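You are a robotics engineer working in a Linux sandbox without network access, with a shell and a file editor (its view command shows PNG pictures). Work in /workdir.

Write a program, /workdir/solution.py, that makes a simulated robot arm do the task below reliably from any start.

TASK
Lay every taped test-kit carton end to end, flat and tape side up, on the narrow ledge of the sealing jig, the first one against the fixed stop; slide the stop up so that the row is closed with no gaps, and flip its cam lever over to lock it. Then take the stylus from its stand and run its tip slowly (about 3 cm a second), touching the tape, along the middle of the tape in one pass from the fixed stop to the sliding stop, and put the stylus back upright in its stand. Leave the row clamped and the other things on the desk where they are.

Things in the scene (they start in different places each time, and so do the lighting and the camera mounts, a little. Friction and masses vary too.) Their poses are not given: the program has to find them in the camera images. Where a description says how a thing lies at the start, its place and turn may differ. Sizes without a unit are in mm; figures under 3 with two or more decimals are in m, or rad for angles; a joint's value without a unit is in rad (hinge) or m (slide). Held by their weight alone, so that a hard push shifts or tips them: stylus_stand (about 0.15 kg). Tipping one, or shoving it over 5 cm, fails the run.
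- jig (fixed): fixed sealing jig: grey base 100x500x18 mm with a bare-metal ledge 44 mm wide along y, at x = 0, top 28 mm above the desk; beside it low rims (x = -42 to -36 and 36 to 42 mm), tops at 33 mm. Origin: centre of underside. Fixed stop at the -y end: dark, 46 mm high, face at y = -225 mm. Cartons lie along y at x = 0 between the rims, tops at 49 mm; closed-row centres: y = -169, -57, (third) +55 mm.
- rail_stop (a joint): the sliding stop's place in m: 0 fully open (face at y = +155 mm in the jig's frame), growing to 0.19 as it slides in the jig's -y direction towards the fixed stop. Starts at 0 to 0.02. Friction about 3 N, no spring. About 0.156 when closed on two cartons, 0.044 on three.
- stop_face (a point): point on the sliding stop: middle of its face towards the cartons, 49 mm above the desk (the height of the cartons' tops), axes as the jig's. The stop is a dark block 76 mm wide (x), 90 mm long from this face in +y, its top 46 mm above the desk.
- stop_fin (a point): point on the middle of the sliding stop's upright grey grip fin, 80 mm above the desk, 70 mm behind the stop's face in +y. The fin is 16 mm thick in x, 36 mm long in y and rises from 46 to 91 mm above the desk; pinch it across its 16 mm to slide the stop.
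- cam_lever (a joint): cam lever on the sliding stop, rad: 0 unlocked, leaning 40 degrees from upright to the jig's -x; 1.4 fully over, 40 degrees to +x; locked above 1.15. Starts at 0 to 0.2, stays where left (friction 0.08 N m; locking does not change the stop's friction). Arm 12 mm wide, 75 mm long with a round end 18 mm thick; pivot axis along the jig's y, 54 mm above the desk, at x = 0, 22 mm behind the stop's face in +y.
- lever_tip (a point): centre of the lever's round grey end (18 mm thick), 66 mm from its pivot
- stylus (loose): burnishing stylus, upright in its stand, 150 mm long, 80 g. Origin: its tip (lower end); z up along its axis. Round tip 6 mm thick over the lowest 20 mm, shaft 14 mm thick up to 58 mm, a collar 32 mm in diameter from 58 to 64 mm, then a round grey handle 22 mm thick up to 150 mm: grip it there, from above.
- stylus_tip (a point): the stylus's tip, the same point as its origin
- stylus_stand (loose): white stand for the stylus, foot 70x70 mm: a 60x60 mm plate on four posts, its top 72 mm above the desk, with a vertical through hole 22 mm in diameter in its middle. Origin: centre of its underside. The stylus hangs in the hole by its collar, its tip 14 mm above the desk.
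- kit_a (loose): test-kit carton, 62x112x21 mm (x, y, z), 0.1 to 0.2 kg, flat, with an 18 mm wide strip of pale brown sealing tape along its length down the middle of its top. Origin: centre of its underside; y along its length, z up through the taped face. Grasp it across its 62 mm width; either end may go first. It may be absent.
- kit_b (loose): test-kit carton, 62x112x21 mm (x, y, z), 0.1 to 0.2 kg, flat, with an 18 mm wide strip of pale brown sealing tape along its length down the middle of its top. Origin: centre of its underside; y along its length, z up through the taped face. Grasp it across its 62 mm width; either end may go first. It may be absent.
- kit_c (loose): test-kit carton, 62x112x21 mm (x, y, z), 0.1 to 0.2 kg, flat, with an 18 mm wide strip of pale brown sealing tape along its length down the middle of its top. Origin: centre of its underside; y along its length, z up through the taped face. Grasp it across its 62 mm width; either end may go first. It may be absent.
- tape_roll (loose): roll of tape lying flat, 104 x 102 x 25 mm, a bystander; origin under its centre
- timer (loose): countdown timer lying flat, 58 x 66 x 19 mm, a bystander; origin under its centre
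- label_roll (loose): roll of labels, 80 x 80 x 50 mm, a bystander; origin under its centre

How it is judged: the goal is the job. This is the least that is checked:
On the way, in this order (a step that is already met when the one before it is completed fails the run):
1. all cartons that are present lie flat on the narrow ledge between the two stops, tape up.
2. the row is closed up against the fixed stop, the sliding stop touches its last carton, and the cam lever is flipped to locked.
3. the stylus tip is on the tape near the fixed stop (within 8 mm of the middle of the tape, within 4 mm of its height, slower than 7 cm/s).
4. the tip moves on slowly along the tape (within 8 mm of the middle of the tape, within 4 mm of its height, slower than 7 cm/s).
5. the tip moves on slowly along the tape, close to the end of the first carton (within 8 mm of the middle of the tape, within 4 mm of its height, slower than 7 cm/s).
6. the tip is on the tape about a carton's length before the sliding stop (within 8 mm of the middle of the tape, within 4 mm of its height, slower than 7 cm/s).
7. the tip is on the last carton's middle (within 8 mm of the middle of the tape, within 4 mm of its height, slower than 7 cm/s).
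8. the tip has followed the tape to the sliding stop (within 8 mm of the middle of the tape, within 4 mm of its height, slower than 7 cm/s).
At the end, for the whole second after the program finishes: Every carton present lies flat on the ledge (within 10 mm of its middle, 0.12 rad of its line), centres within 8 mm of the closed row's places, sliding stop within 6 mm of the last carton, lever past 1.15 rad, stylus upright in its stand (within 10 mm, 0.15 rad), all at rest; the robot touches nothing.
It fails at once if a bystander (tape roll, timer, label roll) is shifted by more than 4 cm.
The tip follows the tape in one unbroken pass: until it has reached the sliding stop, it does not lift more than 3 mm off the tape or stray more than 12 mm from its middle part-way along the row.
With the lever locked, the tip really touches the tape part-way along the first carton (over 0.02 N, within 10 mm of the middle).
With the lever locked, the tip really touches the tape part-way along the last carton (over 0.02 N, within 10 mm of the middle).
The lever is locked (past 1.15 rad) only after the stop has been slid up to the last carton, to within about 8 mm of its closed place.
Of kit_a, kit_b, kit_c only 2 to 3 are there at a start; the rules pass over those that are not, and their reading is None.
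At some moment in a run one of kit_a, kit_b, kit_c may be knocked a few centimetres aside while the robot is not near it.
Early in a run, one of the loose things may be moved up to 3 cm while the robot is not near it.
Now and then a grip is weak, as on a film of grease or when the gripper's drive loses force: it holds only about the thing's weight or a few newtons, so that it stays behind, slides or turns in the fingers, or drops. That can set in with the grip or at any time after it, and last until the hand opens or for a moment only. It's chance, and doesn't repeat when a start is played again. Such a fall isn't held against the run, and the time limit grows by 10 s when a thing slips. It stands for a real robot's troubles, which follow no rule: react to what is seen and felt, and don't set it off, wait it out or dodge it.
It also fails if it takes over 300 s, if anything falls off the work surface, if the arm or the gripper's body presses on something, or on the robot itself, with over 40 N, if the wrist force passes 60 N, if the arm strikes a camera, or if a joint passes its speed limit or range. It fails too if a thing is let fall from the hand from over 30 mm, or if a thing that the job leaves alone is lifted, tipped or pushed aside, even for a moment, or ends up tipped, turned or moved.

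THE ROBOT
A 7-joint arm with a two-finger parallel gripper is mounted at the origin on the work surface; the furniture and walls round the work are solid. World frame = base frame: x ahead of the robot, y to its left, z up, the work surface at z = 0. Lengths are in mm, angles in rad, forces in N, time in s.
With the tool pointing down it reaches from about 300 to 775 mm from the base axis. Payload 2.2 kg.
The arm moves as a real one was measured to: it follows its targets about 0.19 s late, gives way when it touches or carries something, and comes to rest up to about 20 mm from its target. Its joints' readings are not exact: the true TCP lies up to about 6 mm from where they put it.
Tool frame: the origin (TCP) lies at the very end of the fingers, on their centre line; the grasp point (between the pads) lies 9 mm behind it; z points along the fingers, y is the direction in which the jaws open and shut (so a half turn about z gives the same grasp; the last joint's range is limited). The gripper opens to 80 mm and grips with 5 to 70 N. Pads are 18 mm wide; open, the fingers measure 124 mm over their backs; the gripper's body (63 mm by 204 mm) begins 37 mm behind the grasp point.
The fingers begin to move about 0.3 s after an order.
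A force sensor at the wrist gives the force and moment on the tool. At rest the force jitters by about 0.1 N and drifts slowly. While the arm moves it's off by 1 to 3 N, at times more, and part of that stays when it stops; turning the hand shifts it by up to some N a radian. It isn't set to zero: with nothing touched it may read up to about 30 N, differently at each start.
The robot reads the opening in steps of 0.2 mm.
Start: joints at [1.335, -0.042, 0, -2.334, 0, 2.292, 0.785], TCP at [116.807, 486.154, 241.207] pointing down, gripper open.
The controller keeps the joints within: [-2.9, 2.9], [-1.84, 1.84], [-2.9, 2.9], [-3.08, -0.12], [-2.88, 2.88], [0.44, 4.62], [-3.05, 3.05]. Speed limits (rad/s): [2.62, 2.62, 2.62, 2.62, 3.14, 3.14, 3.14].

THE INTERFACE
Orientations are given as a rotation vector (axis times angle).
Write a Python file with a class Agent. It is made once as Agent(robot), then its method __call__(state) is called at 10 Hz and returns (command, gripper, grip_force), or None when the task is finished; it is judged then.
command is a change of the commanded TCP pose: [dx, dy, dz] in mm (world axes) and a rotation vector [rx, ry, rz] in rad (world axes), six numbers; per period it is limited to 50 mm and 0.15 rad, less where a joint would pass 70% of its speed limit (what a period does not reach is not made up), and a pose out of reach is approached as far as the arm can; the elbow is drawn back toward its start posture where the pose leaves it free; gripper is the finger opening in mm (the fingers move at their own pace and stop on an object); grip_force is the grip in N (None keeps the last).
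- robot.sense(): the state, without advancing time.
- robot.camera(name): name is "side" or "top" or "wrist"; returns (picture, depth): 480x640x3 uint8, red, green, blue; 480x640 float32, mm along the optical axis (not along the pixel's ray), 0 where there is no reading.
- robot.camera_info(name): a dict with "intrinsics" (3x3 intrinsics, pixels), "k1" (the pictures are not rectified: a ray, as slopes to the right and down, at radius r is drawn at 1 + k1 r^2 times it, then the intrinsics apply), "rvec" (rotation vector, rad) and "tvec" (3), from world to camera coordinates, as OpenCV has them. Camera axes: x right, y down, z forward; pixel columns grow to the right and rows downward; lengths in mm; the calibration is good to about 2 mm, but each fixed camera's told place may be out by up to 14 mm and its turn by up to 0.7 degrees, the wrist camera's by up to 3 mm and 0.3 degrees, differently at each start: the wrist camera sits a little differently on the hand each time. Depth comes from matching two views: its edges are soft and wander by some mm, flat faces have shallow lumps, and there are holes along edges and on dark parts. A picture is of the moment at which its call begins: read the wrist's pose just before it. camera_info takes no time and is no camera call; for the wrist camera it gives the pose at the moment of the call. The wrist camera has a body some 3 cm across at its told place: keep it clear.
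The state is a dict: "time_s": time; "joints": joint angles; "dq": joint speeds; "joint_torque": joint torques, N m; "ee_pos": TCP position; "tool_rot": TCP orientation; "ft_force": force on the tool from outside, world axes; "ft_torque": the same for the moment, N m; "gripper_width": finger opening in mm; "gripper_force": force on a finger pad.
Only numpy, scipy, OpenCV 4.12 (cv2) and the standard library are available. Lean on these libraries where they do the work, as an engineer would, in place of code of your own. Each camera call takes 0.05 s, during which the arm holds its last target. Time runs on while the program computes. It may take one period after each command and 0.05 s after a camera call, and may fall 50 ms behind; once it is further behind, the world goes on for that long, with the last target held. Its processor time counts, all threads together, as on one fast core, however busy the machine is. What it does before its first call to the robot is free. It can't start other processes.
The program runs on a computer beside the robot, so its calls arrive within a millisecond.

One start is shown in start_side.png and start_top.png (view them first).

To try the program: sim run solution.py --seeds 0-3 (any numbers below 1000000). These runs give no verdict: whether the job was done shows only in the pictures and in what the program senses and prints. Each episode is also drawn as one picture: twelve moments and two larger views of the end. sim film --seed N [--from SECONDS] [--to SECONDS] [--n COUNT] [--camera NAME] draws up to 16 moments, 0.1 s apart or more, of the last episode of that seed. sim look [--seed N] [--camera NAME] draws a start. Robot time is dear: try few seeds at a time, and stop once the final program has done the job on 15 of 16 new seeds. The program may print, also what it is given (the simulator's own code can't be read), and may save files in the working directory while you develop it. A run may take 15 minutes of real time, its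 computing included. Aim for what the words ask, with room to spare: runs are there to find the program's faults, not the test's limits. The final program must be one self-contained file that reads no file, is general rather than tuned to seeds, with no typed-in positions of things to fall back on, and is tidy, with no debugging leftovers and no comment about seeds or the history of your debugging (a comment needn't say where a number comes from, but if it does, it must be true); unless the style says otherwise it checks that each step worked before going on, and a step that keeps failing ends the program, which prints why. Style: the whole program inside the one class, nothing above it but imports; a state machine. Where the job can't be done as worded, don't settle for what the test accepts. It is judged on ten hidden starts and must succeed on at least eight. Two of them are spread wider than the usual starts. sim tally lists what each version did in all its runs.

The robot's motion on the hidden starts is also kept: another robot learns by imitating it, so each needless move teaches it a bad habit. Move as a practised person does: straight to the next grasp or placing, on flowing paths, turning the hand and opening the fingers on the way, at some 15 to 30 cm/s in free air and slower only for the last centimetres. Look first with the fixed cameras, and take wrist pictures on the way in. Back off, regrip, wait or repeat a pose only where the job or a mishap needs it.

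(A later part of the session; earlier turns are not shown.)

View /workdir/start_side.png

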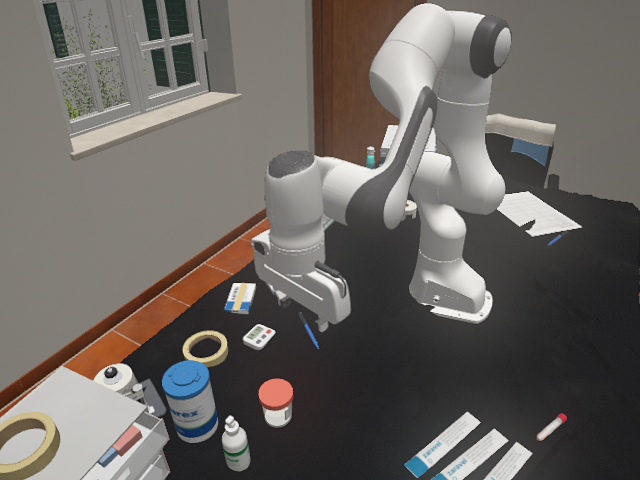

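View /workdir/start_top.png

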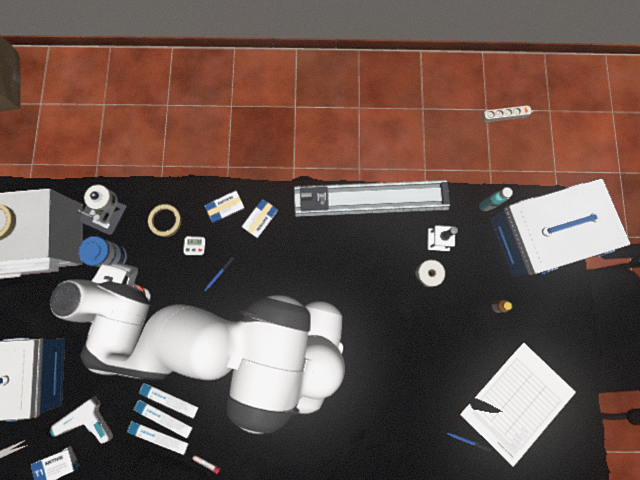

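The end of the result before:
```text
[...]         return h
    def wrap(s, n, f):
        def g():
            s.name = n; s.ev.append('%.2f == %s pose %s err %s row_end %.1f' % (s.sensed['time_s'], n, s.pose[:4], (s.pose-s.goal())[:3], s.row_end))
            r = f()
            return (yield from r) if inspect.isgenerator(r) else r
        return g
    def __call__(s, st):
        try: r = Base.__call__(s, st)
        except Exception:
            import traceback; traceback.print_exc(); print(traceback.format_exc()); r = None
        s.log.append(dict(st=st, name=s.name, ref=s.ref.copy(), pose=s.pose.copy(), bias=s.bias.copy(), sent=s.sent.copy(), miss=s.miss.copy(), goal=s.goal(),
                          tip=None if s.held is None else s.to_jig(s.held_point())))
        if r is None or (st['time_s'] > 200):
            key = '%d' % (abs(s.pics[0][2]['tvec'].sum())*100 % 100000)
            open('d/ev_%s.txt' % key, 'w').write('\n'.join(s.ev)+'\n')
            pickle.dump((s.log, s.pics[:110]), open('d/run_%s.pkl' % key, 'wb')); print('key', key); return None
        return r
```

```bash
cd /workdir && sed -n 336,720p solution.py
```

```bash
cd /workdir && sed -n 720,1105p solution.py
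```

```text
        arc = [pad_at(first + (0.72 - first) * share, back=7 * (1 - share) ** 4) for share in shares]
        self.plan = self.overlay(self.plan, np.diff([self.goal()] + arc, axis=0), 0)
        self.glide(pad_at(0.72, back=-6), 20, 2, len(self.plan) - 2)
        self.adapt[:3] = 0
        yield from self.until(lambda: self.push(rest)[0] < (-5 if len(self.plan) < 7 else -15), 2)
        self.halt()
        self.adapt[:] = 1
        self.glide(pad_at(0.7, back=12, up=50), 200, 3)
        yield from self.until(lambda: self.pose[2] > 116)
        return self.check_lever

    def check_lever(self):
        angle = self.lever_angle(self.look())
        if angle is not None and angle > 1.25:
            return self.pick_stylus
        if angle is None:
            self.glide(self.jig_pose([0, self.faces[0] + self.LEVER_Y, 170]), 150)
            yield from self.until(lambda: self.near(5, 5))
            return self.retry(self.check_lever, "the lever is not in sight")
        self.lever = max(0, angle)
        yield from self.until(lambda: self.near(10, 10))
        return self.retry(self.flip_lever, "the lever is not over")

    def pick_stylus(self):
        top = self.to_world([*self.stand, self.HANG_Z + self.STYLUS_LENGTH])
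        yaw = self.jig[3] + np.pi / 2
        self.travel(np.r_[top + [0, 0, 22], yaw, 0, 0], 205)
        self.opening = 50.0
        found = False
        for limits in ((60, 60), (6, 14), (3, 5)):
            yield from self.until(lambda: self.near(*limits) and self.sensed["gripper_width"] > 40)
            view = self.look()
            if self.find_hole(view, top):
                top = self.hole + [0, 0, self.HANG_Z + self.STYLUS_LENGTH - self.PLATE_Z]
            seen = self.find_stylus(view, top)
            top = top if seen is None else seen
            self.glide(np.r_[top + [0, 0, 22], yaw, 0, 0], 100, 3)
            found = found or seen is not None
            if seen is not None and self.near(8, 16):
                break
            yield
        if not found:
            self.travel(self.jig_pose([0, 200, 220]))
            yield from self.until(lambda: self.near(30, 30))
            self.survey()
            return self.retry(self.pick_stylus, "the stylus is not standing in its stand")
        if self.hole is None:
            self.hole = top - [0, 0, self.HANG_Z + self.STYLUS_LENGTH - self.PLATE_Z]
        yield from self.until(lambda: self.near(4, 20))
        self.glide(np.r_[top - [0, 0, self.STYLUS_DEPTH], yaw, 0, 0], 110, 4)
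        yield from self.until(lambda: self.near(1.2, 3), 12)
        if not self.near(4, 6):
            yield from self.back_off(50)
            return self.retry(self.pick_stylus, "the fingers did not get round the stylus")
        if not (yield from self.pinch(22, 70)):
            yield from self.release(50)
            return self.retry(self.pick_stylus, "the fingers missed the stylus")
        self.held = self.in_hand(top - [0, 0, self.STYLUS_LENGTH], self.pose)
        return self.draw_stylus

    def draw_stylus(self):
        """Draws the stylus straight up out of its stand."""
        self.glide(self.shifted(z=12), 30, 2)
        self.glide(self.shifted(z=66), 110, 4, 4)
        yield from self.wait(2)
        yield from self.until(lambda: self.near(20, 16) or self.grip_sags())
        if self.grip_sags():
            self.brake()
        if not self.measure_stylus(self.look(), self.hole[2]):
            return self.stylus_lost
        if self.stylus_slipped():
            return self.retry(self.return_stylus, "the stylus is slipping")
        return self.return_stylus if self.burnished else self.touch_tape

    def touch_tape(self):
        """Brings the tip down on the tape beside the fixed stop."""
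        yaw = self.jig[3] + np.pi / 2
        spot = np.array([0, self.FIXED_FACE + self.PASS_MARGIN, self.ROW_Z])

        def tip_at(height):
            return self.hand_for(self.to_world(spot + [0, 0, height]), yaw)

        self.carry_stylus(tip_at(12))
        for limits in ((35, 40), (5, 12)):
            yield from self.until(lambda: self.near(*limits) or not self.holding(22))
            view = self.look()
            if not self.measure_stylus(view, self.to_world(spot)[2]):
                return self.stylus_lost
            if self.stylus_slipped():
                self.brake()
                return self.retry(self.return_stylus, "the stylus is slipping")
            tape = self.tape_in(view, spot[1] + 10)
            if tape is not None:
                spot[[0, 2]] = tape
            self.glide(tip_at(12), 80, 3)
            yield
        yield from self.until(lambda: self.near(2, 6), 10)
        rest = self.force()
        self.glide(tip_at(3), 35, 2)
        self.glide(tip_at(-10), 14, 1, len(self.plan) - 1)
        yield from self.until(lambda: self.to_jig(self.held_point())[2] < spot[2] + 3)
        self.adapt[2] = 0
        yield from self.until(lambda: self.push(rest)[2] > 1.5
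                              and self.to_jig(self.held_point())[2] < spot[2] + 2, 3)
        self.plan = self.plan[:0]
        # A hand that sinks on without meeting a force has the stylus sliding up in it.
        if self.push(rest)[2] < 1.0 or self.to_jig(self.held_point())[2] < spot[2] - 3:
            return self.retry(self.return_stylus, "the tip did not press on the tape")
        self.tape, self.tip_rest = spot, rest
        return self.burnish

    def burnish(self):
        """Runs the tip along the tape, steering by the camera and pressing by feel."""
        line, end = self.tape, self.faces[0] - self.PASS_MARGIN
        offset = np.clip(self.to_jig(self.held_point())[2] - line[2], -1, 1)
        speed, off_tape, floor = 0.0, 0, -np.inf
        self.adapt[2] = 0
        for tick in itertools.count(1):
            if not self.holding(22):
                return self.stylus_lost
            tip = self.to_jig(self.held_point())
            if tick % 8 == 0 or (tick % 2 == 0 and abs(tip[2] - line[2] - offset) > 1.2):
                view = self.look()
                self.measure_stylus(view, self.to_world(line)[2])
                tip = self.to_jig(self.held_point())
                tape = self.tape_in(view, min(tip[1], end - 45))
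                if tape is not None:
                    line[[0, 2]] = tape
            height = tip[2] - line[2] - offset
            if tip[1] > end - 1.5:
                break
            off_tape = off_tape + 1 if height > 4 or abs(tip[0] - line[0]) > 11 else 0
            if off_tape > 4 or self.stylus_lean() > 0.75 or tick > 250:
                return self.retry(self.return_stylus, "the tip left the tape")

            # The hand may sink only slowly: a stylus that turns in the fingers then trails
            # along the tape instead of being pressed flat.
            floor = max(floor - 0.06, self.pose[2] - 1.5)
            lift = 0.25 * (self.push(self.tip_rest)[2] - self.PASS_FORCE)
            if height > 1:
                lift = min(lift, 0) - 0.5 * (height - 1)
            elif self.pose[2] < floor:
                lift = max(lift, 0)
            self.ref[2] += np.clip(lift, -1.5, 1)

            aim = self.to_jig(self.ref[:3] + self.rotation(self.ref) @ self.held.point)
            speed = min(speed + 10, self.PASS_SPEED, max(0, end - aim[1]) / self.DT)
            step = [np.clip(0.3 * (line[0] - aim[0]), -0.7, 0.7), speed * self.DT, 0]
            self.plan = np.tile(np.r_[self.yawed(self.jig[3]) @ step, 0, 0, 0], (2, 1))
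            yield
        self.burnished = True
        self.halt()
        return self.return_stylus

    def return_stylus(self):
        """Lowers the stylus into its hole until the collar sits on the plate."""
        yaw = self.jig[3] + np.pi / 2
        drop = self.PLATE_Z - self.HANG_Z
        inside = (np.linalg.norm((self.held_point() - self.hole)[:2]) < 12
                  and self.held_point()[2] < self.hole[2])
        if not inside:
            self.carry_stylus(self.hand_for(self.hole + [0, 0, 10], yaw))
            for limits in ((130, 50), (60, 50), (6, 15)):
                yield from self.until(lambda: self.near(*limits) or not self.holding(22))
                view = self.look()
                if not self.measure_stylus(view, self.hole[2]):
                    return self.stylus_lost
                self.find_hole(view, self.hole)
                self.glide(self.hand_for(self.hole + [0, 0, 10], yaw), 80, 3)
                yield
            yield from self.until(lambda: self.near(2.5, 10), 15)
        rest = self.force()
        self.glide(self.hand_for(self.hole - [0, 0, drop - 8], yaw), 60, 3)
        self.glide(self.hand_for(self.hole - [0, 0, drop + 4], yaw), 25, 1, max(0, len(self.plan) - 2))

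        def short():
            return self.held_point()[2] - self.hole[2] + drop

        yield from self.until(lambda: short() < 1 or self.push(rest)[2] > (4 if short() > 6 else 2), 5)
        self.halt()
        if short() > 8 and self.holding(22):
            yield from self.back_off(drop + 14 - short())
            return self.retry(self.return_stylus, "the stylus caught on the plate")
        yield from self.release(50)
        return self.finish if self.burnished else self.pick_stylus

    def stylus_lost(self):
        self.brake()
        self.held, self.opening = None, 50.0
        self.glide(self.shifted(z=max(0, 190 - self.goal()[2])), 120)
        yield from self.until(lambda: self.near(10, 10))
        return self.retry(self.pick_stylus, "the stylus slipped from the fingers")

    def finish(self):
        self.glide(self.shifted(z=70), 180, 4)
        yield from self.until(lambda: self.near(5, 8))
        view = self.look()
        self.find_hole(view, self.hole)
        top = self.find_stylus(view, self.hole + [0, 0, self.HANG_Z + self.STYLUS_LENGTH - self.PLATE_Z])
        if top is None or np.linalg.norm((top - self.hole)[:2]) > 10:
            return self.retry(self.pick_stylus, "the stylus is not upright in its stand")
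        yield from self.wait(2)
        print(f"Done: {self.count} cartons clamped and burnished.")
        return None

    # ------------------------------------------------------------------ steps shared by states

    def wait(self, periods):
        for _ in range(periods):
            yield

    def until(self, condition, patience=10):
        """Waits for a condition, but no more than `patience` periods past the planned motion."""
        while not condition() and (len(self.plan) or patience > 0):
            patience -= not len(self.plan)
            yield

    def pinch(self, width, force):
        """Closes the fingers; true if they stop on something of that width."""
        self.opening, self.grip = 0.0, force
        for period in range(20):
            before = self.sensed["gripper_width"]
            yield
            if period >= 3:
                self.adapt[:] = 0
                if abs(self.sensed["gripper_width"] - before) < 0.5 and before < width + 4:
                    break
        return self.holding(width)

    def release(self, opening, gain=6):
        """Opens the fingers until they have parted by `gain`; returns where the thing was left."""
        free = min(self.sensed["gripper_width"] + gain, opening - 2)
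        self.opening = float(opening)
        for _ in range(15):
            if self.sensed["gripper_width"] >= free:
                break
            yield
        left = None if self.held is None else self.held_point()
        self.held = None
        self.adapt[:] = 1
        return left

    def back_off(self, height):
        self.halt()
        self.adapt[:] = 1
        self.glide(self.shifted(z=height), 120, 3)
        yield from self.until(lambda: self.near(10, 8))

    def holding(self, width):
        return self.opening == 0 and abs(self.sensed["gripper_width"] - width) < 4

    def grip_sags(self):
        return self.sensed["gripper_force"] < 0.5 * self.grip

    def force(self):
        return np.mean(self.forces, axis=0)

    def push(self, rest):
        """The force on the tool since `rest` was read, in the jig's axes."""
        return (self.sensed["ft_force"] - rest) @ self.yawed(self.jig[3])

    # ------------------------------------------------------------------ motion

    def observe(self, state):
        """Reads the arm and compares it with where its reference was a dead time ago."""
        self.sensed = state
        self.forces.append(state["ft_force"])
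        self.pose = self.pose_of(state["ee_pos"], self.hand_rotation(state),
                                 None if self.ref is None else self.ref[3])
        now = state["time_s"]
        if self.ref is None:
            self.ref, self.sent = self.pose.copy(), self.pose.copy()
        else:
            self.history.append(np.r_[now - self.DT, self.history[-1][1:]])
        self.history.append(np.r_[now, self.ref])
        past = np.array(self.history)
        expected = np.array([np.interp(now - self.DEAD_TIME, past[:, 0], column) for column in past[:, 1:].T])
        self.miss = expected - self.pose
        if self.held is not None:
            self.miss[:2] += ((self.rotation(expected) - self.rotation(self.pose)) @ self.held.point)[:2]
        limit = np.array([14, 14, 14, 0.05, 0.05, 0.05])
        self.bias = np.clip(self.bias + 0.18 * self.adapt * np.clip(self.miss, -limit / 4, limit / 4), -limit, limit)

        # A large, lasting miss with nothing in the way means that part of a command was dropped.
        self.misses.append(self.miss[:3])
        if np.linalg.norm(self.miss[:3]) < 5:
            self.free_force = self.force()
        elif (self.adapt.all() and np.linalg.norm(self.misses, axis=1).min() > 9
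              and np.linalg.norm(self.force() - self.free_force) < 4):
            self.sent[:3] -= 0.2 * self.miss[:3]

    def command(self):
        """Advances the reference; the target leads it by what the arm needs to follow."""
        step, coming = np.vstack([self.plan[:2], np.zeros((2, 6))])[:2]
        change = self.ref + step + self.bias + self.lead(step, coming) - self.sent

        # The controller drops what exceeds its limits, so slow down before it has to.
        joints = self.sensed["joints"]
        for ahead in ((self.sent - self.pose) / 2, (self.sent - self.pose + change) / 2, change):
            turns = np.linalg.pinv(self.jacobians(joints)[0]) @ self.to_twist() @ ahead
            joints = joints + turns
        share = 1 / max(1, np.linalg.norm(change[:3]) / 48, np.linalg.norm(change[3:]) / 0.145,
                        np.max(abs(turns) / self.JOINT_SPEEDS) / (0.6 * self.DT))
        self.ref = self.ref + share * step
        self.plan = np.vstack([(1 - share) * step, self.plan[1:]]) if share < 1 else self.plan[1:]
        turn = self.rotation(self.sent + share * change) @ self.rotation(self.sent).T
        self.sent = self.sent + share * change
        return np.r_[share * change[:3], Rotation.from_matrix(turn).as_rotvec()]

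    def to_twist(self):
        """The matrix from small changes of the pose to twists in metres."""
        matrix = np.diag([1e-3, 1e-3, 1e-3, 0, 0, 0])
        matrix[3:, 3:] = self.yawed(self.ref[3])[:, ::-1]
        return matrix

    def jacobians(self, joints):
        """The Jacobians of the TCP, the flange, the wrist and the elbow."""
        offsets, lengths, twists = self.LINKS.T
        links = Rotation.from_euler("XZ", np.c_[twists * np.pi / 2, joints]).as_matrix()
        frame, origin, axes, origins = np.eye(3), np.zeros(3), [], []
        for link, offset, length in zip(links, offsets, lengths):
            origin = origin + frame @ ([offset, 0, 0] + length * link[:, 2])
            frame = frame @ link
            axes.append(frame[:, 2])
            origins.append(origin)
        axes, origins = np.array(axes), np.array(origins)
        points = ((origin + 0.2194 * axes[6], 7), (origin + 0.107 * axes[6], 7), (origins[4], 4), (origins[3], 3))
        return [np.vstack([np.cross(axes, point - origins).T, axes.T]) * (np.arange(7) < moving)
                for point, moving in points]

    def lead(self, step, coming):
        """The stretch of the arm's springs that overcomes its inertia, damping and friction."""
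        joints = self.sensed["joints"]
        tcp, flange, wrist, elbow = self.jacobians(joints)
        stiffness = flange.T * self.HAND_STIFFNESS @ flange + np.diag(self.JOINT_STIFFNESS)
        damping = flange.T * self.HAND_DAMPING @ flange + np.diag(self.JOINT_DAMPING)
        inertia = 0.03 * np.eye(7) + sum(m * j[:3].T @ j[:3] for m, j in zip(self.MASSES, (elbow, wrist, flange)))
        inverse = np.linalg.pinv(tcp)
        to_joints = inverse @ self.to_twist()
        elbow_return = -0.1 * joints[2] * (np.eye(7) - inverse @ tcp)[:, 2]
        motion = to_joints @ (step + coming) / 2 + elbow_return
        wanted = motion + to_joints @ (0.5 * self.adapt * self.miss)
        self.rubbing += (np.sign(wanted) - self.rubbing) * (1 - np.exp(-(wanted / 0.0015) ** 2))
        torque = (inertia @ to_joints @ (coming - step) / self.DT ** 2 + damping @ motion / self.DT
                  + 0.9 * self.JOINT_FRICTION * self.rubbing)
        torque[3] -= 0.5 * abs(motion[3]) / self.DT           # the elbow drags more one way
        return np.linalg.solve(self.to_twist(), tcp @ np.linalg.solve(stiffness, torque))

    def goal(self):
        return self.ref + self.plan.sum(axis=0)

    def shifted(self, z):
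        return self.goal() + [0, 0, z, 0, 0, 0]

    def near(self, across, height, turn=np.inf):
        """Whether the hand, or the point that it holds, is this near to its goal."""
        goal = self.goal()
        error = self.pose - goal
        if self.held is not None:
            error[:2] += ((self.rotation(self.pose) - self.rotation(goal)) @ self.held.point)[:2]
        return np.linalg.norm(error[:2]) < across and abs(error[2]) < height and abs(error[3]) < turn

    def stroke(self, change, speed, ramp):
        """The steps of one smooth straight stroke; `ramp` periods go to speeding up."""
        seconds = max(np.linalg.norm(change[:3]) / speed, np.linalg.norm(change[3:]) / self.TURN_RATE)
        shares = np.convolve(np.ones(max(1, int(np.ceil(seconds / self.DT)))), np.hanning(ramp + 2)[1:-1])
        return np.outer(shares / shares.sum(), change)

    @staticmethod
    def overlay(plan, steps, delay):
        total = np.zeros((max(len(plan), delay + len(steps)), 6))
        total[:len(plan)] = plan
        total[delay:delay + len(steps)] += steps
        return total

    def glide(self, goal, speed, ramp=4, delay=0):
        """Adds a stroke to those under way, so that together they end at the goal."""
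        self.plan = self.overlay(self.plan, self.stroke(goal - self.goal(), speed, ramp), delay)

    def halt(self):
        """Stops a slow motion and takes back what the arm, held up by a contact, has yet to follow."""
        self.plan = self.plan[:0]
        self.ref[:3] = self.pose[:3]

    def brake(self):
```

```text
    def brake(self):
        """Drops the planned motion and slows to rest."""
        self.plan = (self.plan[:1, None] * np.array([[0.85], [0.5], [0.15]])).reshape(-1, 6)

    def travel(self, goal, least=115):
        """Up, across and down in one arc, its corners cut as far as the obstacles allow."""
        start, points = self.goal(), self.obstacles()
        if np.linalg.norm((goal - start)[[0, 1, 3]] * [1, 1, 80]) < (40 if start[2] > goal[2] - 10 else 10):
            return self.glide(goal, 150)
        opening = max(self.sensed["gripper_width"], self.opening)
        up = np.array([0, 0, 1.0, 0, 0, 0])
        upright = [end + up * rise for end in (self.ref, start, goal) for rise in range(0, 200, 10)]
        margin = min(self.clearance(np.array(upright), points, opening).min() - 3, 18)
        across = self.stroke((goal - start) * [1, 1, 0, 1, 1, 1], self.FAST, 5)

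        def path_of(plan):
            return self.ref + np.cumsum(plan, axis=0)

        def safe(plan):
            path = path_of(plan)
            if self.clearance(path, points, opening).min() < margin:
                return False
            # Leave and arrive steeply, to stay over the low things that lie round both ends.
            gone, left = (np.linalg.norm((path - end)[:, [0, 1, 3]] * [1, 1, 80], axis=1) for end in (start, goal))
            away = np.minimum(gone, left)
            base, rise = np.where(gone < left, start[2], goal[2]), np.where(gone < left, 4.0, 1.5)
            funnel = np.minimum(base + rise * (away - 3), np.minimum(base + 55, least) - 1)
            return not np.any((path[:, 2] < funnel) & (away > 3))

        for height in (least, max(least, 150), max(least, 200)):
            height = max(height, start[2], goal[2])
            lift = self.overlay(self.plan, self.stroke(up * (height - start[2]), 220, 5), 0)
            down = self.stroke(up * (goal[2] - height), 170, 5)
            for leave in range(len(lift) + 1):
                over = self.overlay(lift, across, leave)
                if safe(over):
                    break
            else:
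                continue
            for sink in range(leave, len(over) + 1):
                if safe(self.overlay(over, down, sink)):
                    break
            self.plan = self.overlay(over, down, sink)
            return
        self.plan = self.overlay(over, down, len(over))

    def carry_stylus(self, goal):
        """Like travel, with the tip kept over the stand and the lever."""
        hang = goal[2] - (goal[:3] + self.rotation(goal) @ self.held.point)[2]
        height = max(self.hole[2] + 22 + hang, self.goal()[2])
        self.glide(self.shifted(z=height - self.goal()[2]), 160, 3)
        leave = max(0, len(self.plan) - 2)
        self.glide(np.r_[goal[:2], height, goal[3:]], 230, 5, leave)
        self.glide(goal, 90, 4, max(leave, len(self.plan) - 4))

    # ------------------------------------------------------------------ frames

    @staticmethod
    def yawed(angle):
        return Rotation.from_euler("z", angle).as_matrix()

    @staticmethod
    def rotation(pose):
        return Rotation.from_euler("ZYX", pose[..., 3:]).as_matrix() * [1, -1, -1]

    @staticmethod
    def pose_of(position, rotation, yaw=None):
        """The pose, its yaw taken within half a turn of `yaw`."""
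        angles = Rotation.from_matrix(rotation * [1, -1, -1]).as_euler("ZYX")
        if yaw is not None:
            angles[0] = yaw + (angles[0] - yaw + np.pi) % (2 * np.pi) - np.pi
        return np.r_[position, angles]

    def hand_rotation(self, state):
        """The hand's orientation, with the tilt that the joint readings miss."""
        bearing = self.yawed(np.arctan2(state["ee_pos"][1], state["ee_pos"][0]))
        return (Rotation.from_rotvec(bearing @ self.tilt) * Rotation.from_rotvec(state["tool_rot"])).as_matrix()

    def to_world(self, points):
        return np.asarray(points, float) @ self.yawed(self.jig[3]).T + self.jig[:3]

    def to_jig(self, points, jig=None):
        jig = self.jig if jig is None else jig
        return (points - jig[:3]) @ self.yawed(jig[3])

    def jig_pose(self, point):
        """The hand at a point of the jig's frame, its jaws opening across the ledge."""
        return np.r_[self.to_world(point), self.jig[3] + np.pi / 2, 0, 0]

    def fin_pose(self, face, height=0):
        return self.jig_pose([0, face + self.FIN_Y + 3, 73 + height])

    def in_hand(self, point, pose):
        """An upright thing at a world point, as the hand at `pose` would hold it."""
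        rotation = self.rotation(pose)
        return SimpleNamespace(point=(point - pose[:3]) @ rotation, axes=rotation.T @ self.yawed(pose[3]))

    def hand_for(self, point, yaw, held=None):
        """The hand's pose that brings the held thing upright to a world point."""
        held = held or self.held
        rotation = self.yawed(yaw) @ held.axes.T
        return self.pose_of(point - rotation @ held.point, rotation, yaw)

    def held_point(self):
        """The middle of the held carton's top, or the held stylus's tip."""
        return self.pose[:3] + self.rotation(self.pose) @ self.held.point

    def stylus_lean(self):
        return np.arccos(min(1, (self.rotation(self.pose) @ self.held.axes)[2, 2]))

    def stylus_slipped(self):
        slide = np.linalg.norm(self.held.point) - self.STYLUS_LENGTH + self.STYLUS_DEPTH
        return abs(slide) > 9 or self.stylus_lean() > 0.12 or self.grip_sags()

    def on_jig(self, point):
        return abs(point[0]) < 75 and abs(point[1]) < self.JIG_END

    def in_row(self, point):
        return abs(point[0]) < 7 and self.FIXED_FACE < point[1] < self.row_end

    def strays(self):
        """The cartons that lie on the jig but not in the row, from the fixed stop on."""
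        return sorted((c for c in self.loose if self.on_jig(c.centre)), key=lambda c: c.centre[1])

    # ------------------------------------------------------------------ grasps and clearances

    def slot_pose(self, gap, height, held=None):
        point = self.to_world([0, self.row_end + self.LENGTH / 2 + gap, self.ROW_Z + height])
        return self.hand_for(point, self.jig[3] + np.pi / 2, held)

    def slot_gap(self, final=False):
        """How far from the row's end the carton comes down, or, if final, is slid to."""
        gap = 5 if self.end_seen or self.placed else 14
        if final:
            gap = self.FIXED_FACE + self.placed * self.LENGTH - self.row_end - gap / 3
        room = self.faces[0] - self.row_end - self.LENGTH - 3
        gaps = np.arange(gap, max(gap + 1, min(room, 70)), 3.0)
        poses = np.array([self.slot_pose(g, 0) for g in gaps])
        return gaps[np.argmax(np.minimum(self.clearance(poses, self.stylus_outline(), 76), 3))]

    def stylus_outline(self):
        angles = np.linspace(0, 2 * np.pi, 8, endpoint=False)
        ring = np.c_[12 * np.cos(angles), 12 * np.sin(angles), np.zeros(8)]
        return self.to_world(ring + [*self.stand, self.HANG_Z + self.STYLUS_LENGTH])

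    def obstacles(self):
        """World points on the tops of all that stands taller than the row."""
        fin = itertools.product((-8, 8), self.FIN_Y + np.linspace(-18, 18, 4), [91])
        lever = [(r * np.sin(a) + dx, self.LEVER_Y + dy, 63 + r * np.cos(a))
                 for a in (-0.7, -0.5) for r in (35, 66) for dx in (-8, 8) for dy in (-9, 9)]
        stop = np.vstack([list(fin), lever])
        points = np.vstack([self.tall] + [stop + [0, face, 0] for face in self.faces])
        return np.vstack([self.to_world(points), self.stylus_outline()])

    def clearance(self, poses, points, opening):
        """For each pose, the least distance from the points to the hand and a carton in it."""
        jaw = opening / 2
        # Tool frame, mirrored in y: x from, x to, y from, y to, and how far down it reaches.
        boxes = [(-10, 10, jaw, jaw + 15, 0), (-12, 12, jaw, jaw + 25, -22),
                 (-32, 32, 0, 102, -46), (30, 92, 0, 38, -73)]
        if self.held is not None and self.holding(self.WIDTH):
            x, _, z = self.held.point
            boxes.append((x - self.LENGTH / 2, x + self.LENGTH / 2, 0, self.WIDTH / 2, z + self.THICK))
        local = (points - poses[:, None, :3]) @ self.rotation(poses)
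        x, y, z = local[..., 0], abs(local[..., 1]), local[..., 2]
        least = np.full(len(poses), 100.0)
        for x0, x1, y0, y1, z1 in boxes:
            gaps = np.array([np.maximum(x0 - x, x - x1), np.maximum(y0 - y, y - y1), z - z1])
            distance = np.linalg.norm(np.maximum(gaps, 0), axis=0) + np.minimum(gaps.max(axis=0), 0)
            least = np.minimum(least, distance.min(axis=1, initial=100))
        return least

    def choose_grasp(self, centre, axes, clutter, before=None):
        """The plainest grasp that leaves the hand room both here and at the jig."""
        yaw = np.arctan2(axes[1, 0], axes[0, 0])
        slope = axes @ self.yawed(-yaw) if axes[2, 2] < np.cos(0.05) else np.eye(3)
        local = (clutter - centre) @ self.yawed(yaw)
        own = (abs(local[:, 0]) < self.LENGTH / 2 + 9) & (abs(local[:, 1]) < self.WIDTH / 2 + 9)
        reach = np.where(clutter[:, 2] > 50, 170, 85)
        clutter = clutter[~own & (np.linalg.norm(local[:, :2], axis=1) < reach)]
        obstacles = self.obstacles()
        along = self.jig[3] + np.pi / 2
        middle = along if before is None else before.pose[3]
        yaw = middle + (yaw - middle + np.pi / 2) % np.pi - np.pi / 2
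        yaws = [y for y in (yaw, yaw - np.pi, yaw + np.pi)
                if y == yaw or (before is None and abs(y - along) < 2.0)]

        def effort(choice):
            turn, offset, pitch, opening = choice
            cost = 3 * abs(turn - along) + 0.3 * abs(offset) + 14 * abs(pitch) + 0.4 * (78 - opening)
            # Fingers that point away from the base bring the wrist near a singularity.
            cost += 60 * max(0, -pitch * np.cos(turn - np.arctan2(centre[1], centre[0])))
            # A carton that sticks out under the camera would hide the jig before it is measured.
            if offset < -12 and not self.jig_seen:
                cost += 25
            return cost + (3 if before is not None and choice[1:3] != before.choice[1:3] else 0)

        best = None
        offsets, pitches = (0, -12, 12, -25, 25, -38, 38), (0, -0.15, 0.15, -0.3, 0.3)
        for choice in sorted(itertools.product(yaws, offsets, pitches, (78, 70)), key=effort):
            if best is not None and effort(choice) >= best.cost:
                break
            turn, offset, pitch, opening = choice
            level = np.array([offset, 0, 6 * abs(pitch) - self.CARTON_DEPTH, 0, pitch, 0])
            held = self.in_hand(np.zeros(3), level)
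            rotation = slope @ self.yawed(turn) @ held.axes.T
            pose = self.pose_of(centre - rotation @ held.point, rotation, turn)
            room = np.r_[self.clearance(pose[None], clutter, opening),
                         self.clearance(self.slot_pose(4, 0, held)[None], obstacles, 76)]
            cost = effort(choice) + 2.5 * np.maximum([6, 8] - room, 0).sum()
            if best is None or cost < best.cost:
                best = SimpleNamespace(pose=pose, above=pose + np.r_[45 * slope[:, 2], 0, 0, 0], held=held,
                                       opening=float(opening), centre=centre, choice=choice, cost=cost)
        return best

    # ------------------------------------------------------------------ pictures

    def capture(self, name, stride):
        """A picture, with its rays and its points in the camera's frame (NaN in holes)."""
        info = self.robot.camera_info(name)
        rgb, depth = self.robot.camera(name)
        if name not in self.rays:
            pixels = np.dstack(np.meshgrid(np.arange(0.0, 640, stride), np.arange(0.0, 480, stride)))
            slopes = cv2.undistortPoints(pixels.reshape(-1, 1, 2), info["intrinsics"],
                                         np.array([info["k1"], 0, 0, 0])).reshape(pixels.shape)
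            self.rays[name] = np.dstack([slopes, np.ones(pixels.shape[:2])]).astype(np.float32)
        depth = depth[::stride, ::stride]
        axes = Rotation.from_rotvec(info["rvec"]).as_matrix().T
        red, green, blue = rgb[::stride, ::stride].astype(np.float32).transpose(2, 0, 1)
        value = np.maximum(np.maximum(red, green), blue)
        tape = ((np.minimum(red, green) - blue > 0.1 * value) & (value > 80)
                & (green > 0.75 * red) & (green < 1.06 * red))
        return SimpleNamespace(
            axes=axes, eye=-axes @ info["tvec"], rays=self.rays[name], value=value, tape=tape,
            grey=value - np.minimum(np.minimum(red, green), blue) < 0.25 * value,
            points=self.rays[name] * np.where(depth > 0, depth, np.nan)[..., None])

    @staticmethod
    def moved(points, axes, origin):
        return cv2.transform(points, np.c_[axes, origin])

    @staticmethod
    def blobs(mask, least):
        """The masks of the connected parts of at least so many pixels."""
        count, labels, stats, _ = cv2.connectedComponentsWithStats(mask.astype(np.uint8))
        return [labels == k for k in range(1, count) if stats[k, cv2.CC_STAT_AREA] >= least]

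    @staticmethod
    def rectangle(points):
        """Centre, length, width and direction of the least rectangle round the points."""
        centre, (a, b), degrees = cv2.minAreaRect(points[:, :2].astype(np.float32))
        return np.array(centre), max(a, b), min(a, b), np.radians(degrees + (90 if b > a else 0))

    @staticmethod
    def fit_plane(points):
        """Centroid and upward normal, with outliers left out."""
        for _ in range(3):
            centre = points.mean(axis=0, dtype=float)
            normal = np.linalg.eigh(np.cov(points.T))[1][:, 0]
            error = abs((points - centre) @ normal)
            points = points[error <= 3 * np.median(error)]
        return centre, normal * np.sign(normal[2])

    @staticmethod
    def thinned(points, cell):
        """The highest point in each square cell."""
        points = points[np.argsort(-points[:, 2])]
        cells = np.floor(points[:, :2] / cell).astype(int) @ [10000, 1]
        return points[np.unique(cells, return_index=True)[1]]

    # ------------------------------------------------------------------ top camera

    def survey(self, also=()):
        """Finds the jig, the cartons, the stand and the clutter with the top camera."""
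        view = self.capture("top", 1)
        world = self.moved(view.points, view.axes, view.eye)
        if self.top_jig is None:
            desk = world[(abs(world[..., 2]) < 45) & (view.value < 70)][::20]
            centre, normal = self.fit_plane(desk)
            self.top_level = Rotation.from_rotvec(np.cross(normal, [0, 0, 1])).as_matrix()
            self.top_height = (view.eye - centre) @ normal
        axes, eye = self.top_level @ view.axes, np.r_[view.eye[:2], self.top_height]
        world, rays = self.moved(view.points, axes, eye), self.moved(view.rays, axes, np.zeros(3))
        z = world[..., 2]

        def on_plane(mask, height):
            return eye + rays[mask] * (height - eye[2]) / rays[mask][:, 2:]

        if self.top_jig is None:
            self.top_jig = self.locate_jig(view, z, on_plane)
            if self.top_jig is None:
                return
            self.jig = self.top_jig.copy()

        cartons = list(also)
        for blob in self.blobs(view.tape & ~(z > 110) & ~(z < -30), 60):
            for height in (self.ROW_Z, self.THICK):
                centre, length, width, yaw = self.rectangle(self.to_jig(on_plane(blob, height), self.top_jig))
                if self.on_jig(centre):
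                    break
            number = round(length / self.LENGTH)
            if number and width < 28 and abs(length - number * self.LENGTH) < 16:
                for k in np.arange(number) - (number - 1) / 2:
                    middle = np.r_[centre + k * self.LENGTH * np.array([np.cos(yaw), np.sin(yaw)]), height]
                    if all(np.linalg.norm(middle - c.centre) > 40 for c in also):
                        cartons.append(SimpleNamespace(centre=middle, yaw=yaw))
        self.take_stock(cartons)
        self.locate_stand(view, world, on_plane)

        reachable = (world[..., 0] > 100) & (np.linalg.norm(world[..., :2], axis=2) < 900)
        bright = view.value > np.median(view.value[abs(z) < 15]) + 45
        self.low = self.to_jig(on_plane(reachable & bright & (abs(z - 25) < 35), self.THICK), self.top_jig)
        if self.tall is None and self.stand is not None:
            solid = cv2.erode((reachable & (z > 58) & (z < 200)).astype(np.uint8), np.ones((3, 3))) > 0
            tall = self.thinned(self.to_jig(world[solid], self.top_jig), 16)
            on_jig = (abs(tall[:, 0]) < 70) & (abs(tall[:, 1]) < self.JIG_END + 20)
            self.tall = tall[~on_jig & (np.linalg.norm(tall[:, :2] - self.stand, axis=1) > 55)]

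    def take_stock(self, cartons):
        """Tells the loose cartons from the row, which is revised only when all are in sight."""
        gripped = self.held is not None
        if gripped:
            cartons = [c for c in cartons if np.linalg.norm(self.to_world(c.centre) - self.held_point()) > 40]
        self.count = min(3, max(self.count, len(cartons) + gripped))
        self.accounted = len(cartons) + gripped == self.count
        self.loose, seated = [], []
        for carton in sorted(cartons, key=lambda c: c.centre[1]):
            square = self.on_jig(carton.centre) and abs(carton.centre[0]) < 7 and abs(np.cos(carton.yaw)) < 0.1
            (seated if square else self.loose).append(carton)
        ends = [self.FIXED_FACE] + [c.centre[1] + self.LENGTH / 2 for c in seated]
        if not self.accounted:
            self.loose += [c for c in seated if c.centre[1] > self.row_end + self.LENGTH / 2 + 12]
        elif len(seated) != self.placed or abs(ends[-1] - self.row_end) > 9:
            self.placed = sum(bool(end < self.FIXED_FACE + k * self.LENGTH + 12) for k, end in enumerate(ends)) - 1
            self.row_end = ends[self.placed] + (3 if self.placed else 0)
            self.loose += seated[self.placed:]

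    def locate_stand(self, view, world, on_plane):
        """Finds the stand as a thin tall handle with a white plate round it."""
        white = on_plane((abs(world[..., 2] - self.PLATE_Z) < 16) & (view.value > 140) & view.grey, self.PLATE_Z)
        for blob in self.blobs((abs(world[..., 2] - 150) < 35) & (world[..., 0] > 100), 15):
            axis = np.median(world[blob], axis=0)[:2]
            plate = white[np.linalg.norm(white[:, :2] - axis, axis=1) < 47]
            if blob.sum() < 250 and len(plate) > 150:
                centre, length, width, _ = self.rectangle(plate)
                whole = 50 < width and length < 72
                if whole or self.stand is None:
                    self.stand = self.to_jig(np.r_[centre if whole else axis, 0], self.top_jig)[:2]

    def locate_jig(self, view, z, on_plane):
        """[x, y, z, yaw] of the jig: a long grey bar, then the bright ledge along its middle."""
        mask = view.grey & (view.value > 60) & ~(z < 5) & ~(z > 125)
        points, values = on_plane(mask, self.LEDGE_Z), view.value[mask]
        cell, half = 6.0, 48
        xs, ys = np.arange(-200, 1100, cell), np.arange(-900, 900, cell)
        grid = (np.histogram2d(points[:, 0], points[:, 1], (xs, ys))[0] > 1).astype(np.float32)
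        gx, gy = np.mgrid[-half:half + 1, -half:half + 1] * cell
        matches = []
        for yaw in np.arange(-0.6, 0.61, 0.04):
            across, along = abs(gx * np.cos(yaw) + gy * np.sin(yaw)), abs(gy * np.cos(yaw) - gx * np.sin(yaw))
            bar = (across < 50) & (along < self.JIG_END)
            rim = (across < 70) & (along < self.JIG_END + 20) & ~bar
            template = (bar / bar.sum() - 0.7 * rim / rim.sum()).astype(np.float32)
            _, score, _, (col, row) = cv2.minMaxLoc(cv2.matchTemplate(grid, template, cv2.TM_CCORR))
            matches.append((score, xs[row + half] + cell / 2, ys[col + half] + cell / 2, 0, yaw))
        if max(matches)[0] < 0.5:
            return None
        jig = np.array(max(matches)[1:])
        for _ in range(2):
            local = self.to_jig(points, jig)
            lane = (abs(local[:, 0]) < 31) & (abs(local[:, 1] + 45) < 160)
            level = cv2.threshold(values[lane].astype(np.uint8), 0, 1, cv2.THRESH_OTSU)[0]
            ledge = local[lane & (values > level)]
            slope, across = np.polyfit(ledge[:, 1], ledge[:, 0], 1)
            jig = np.r_[jig[:3] + self.yawed(jig[3]) @ [across, 0, 0], jig[3] - slope]
        return jig

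    # ------------------------------------------------------------------ wrist camera

    def look(self):
        """A wrist picture, with its points in the tool's frame and in the world."""
        state = self.robot.sense()
        view = self.capture("wrist", 2)
        read = Rotation.from_rotvec(state["tool_rot"]).as_matrix()
        view.axes, view.eye = read.T @ view.axes, (view.eye - state["ee_pos"]) @ read + self.mount
        view.tool = self.moved(view.points, view.axes, view.eye)
```

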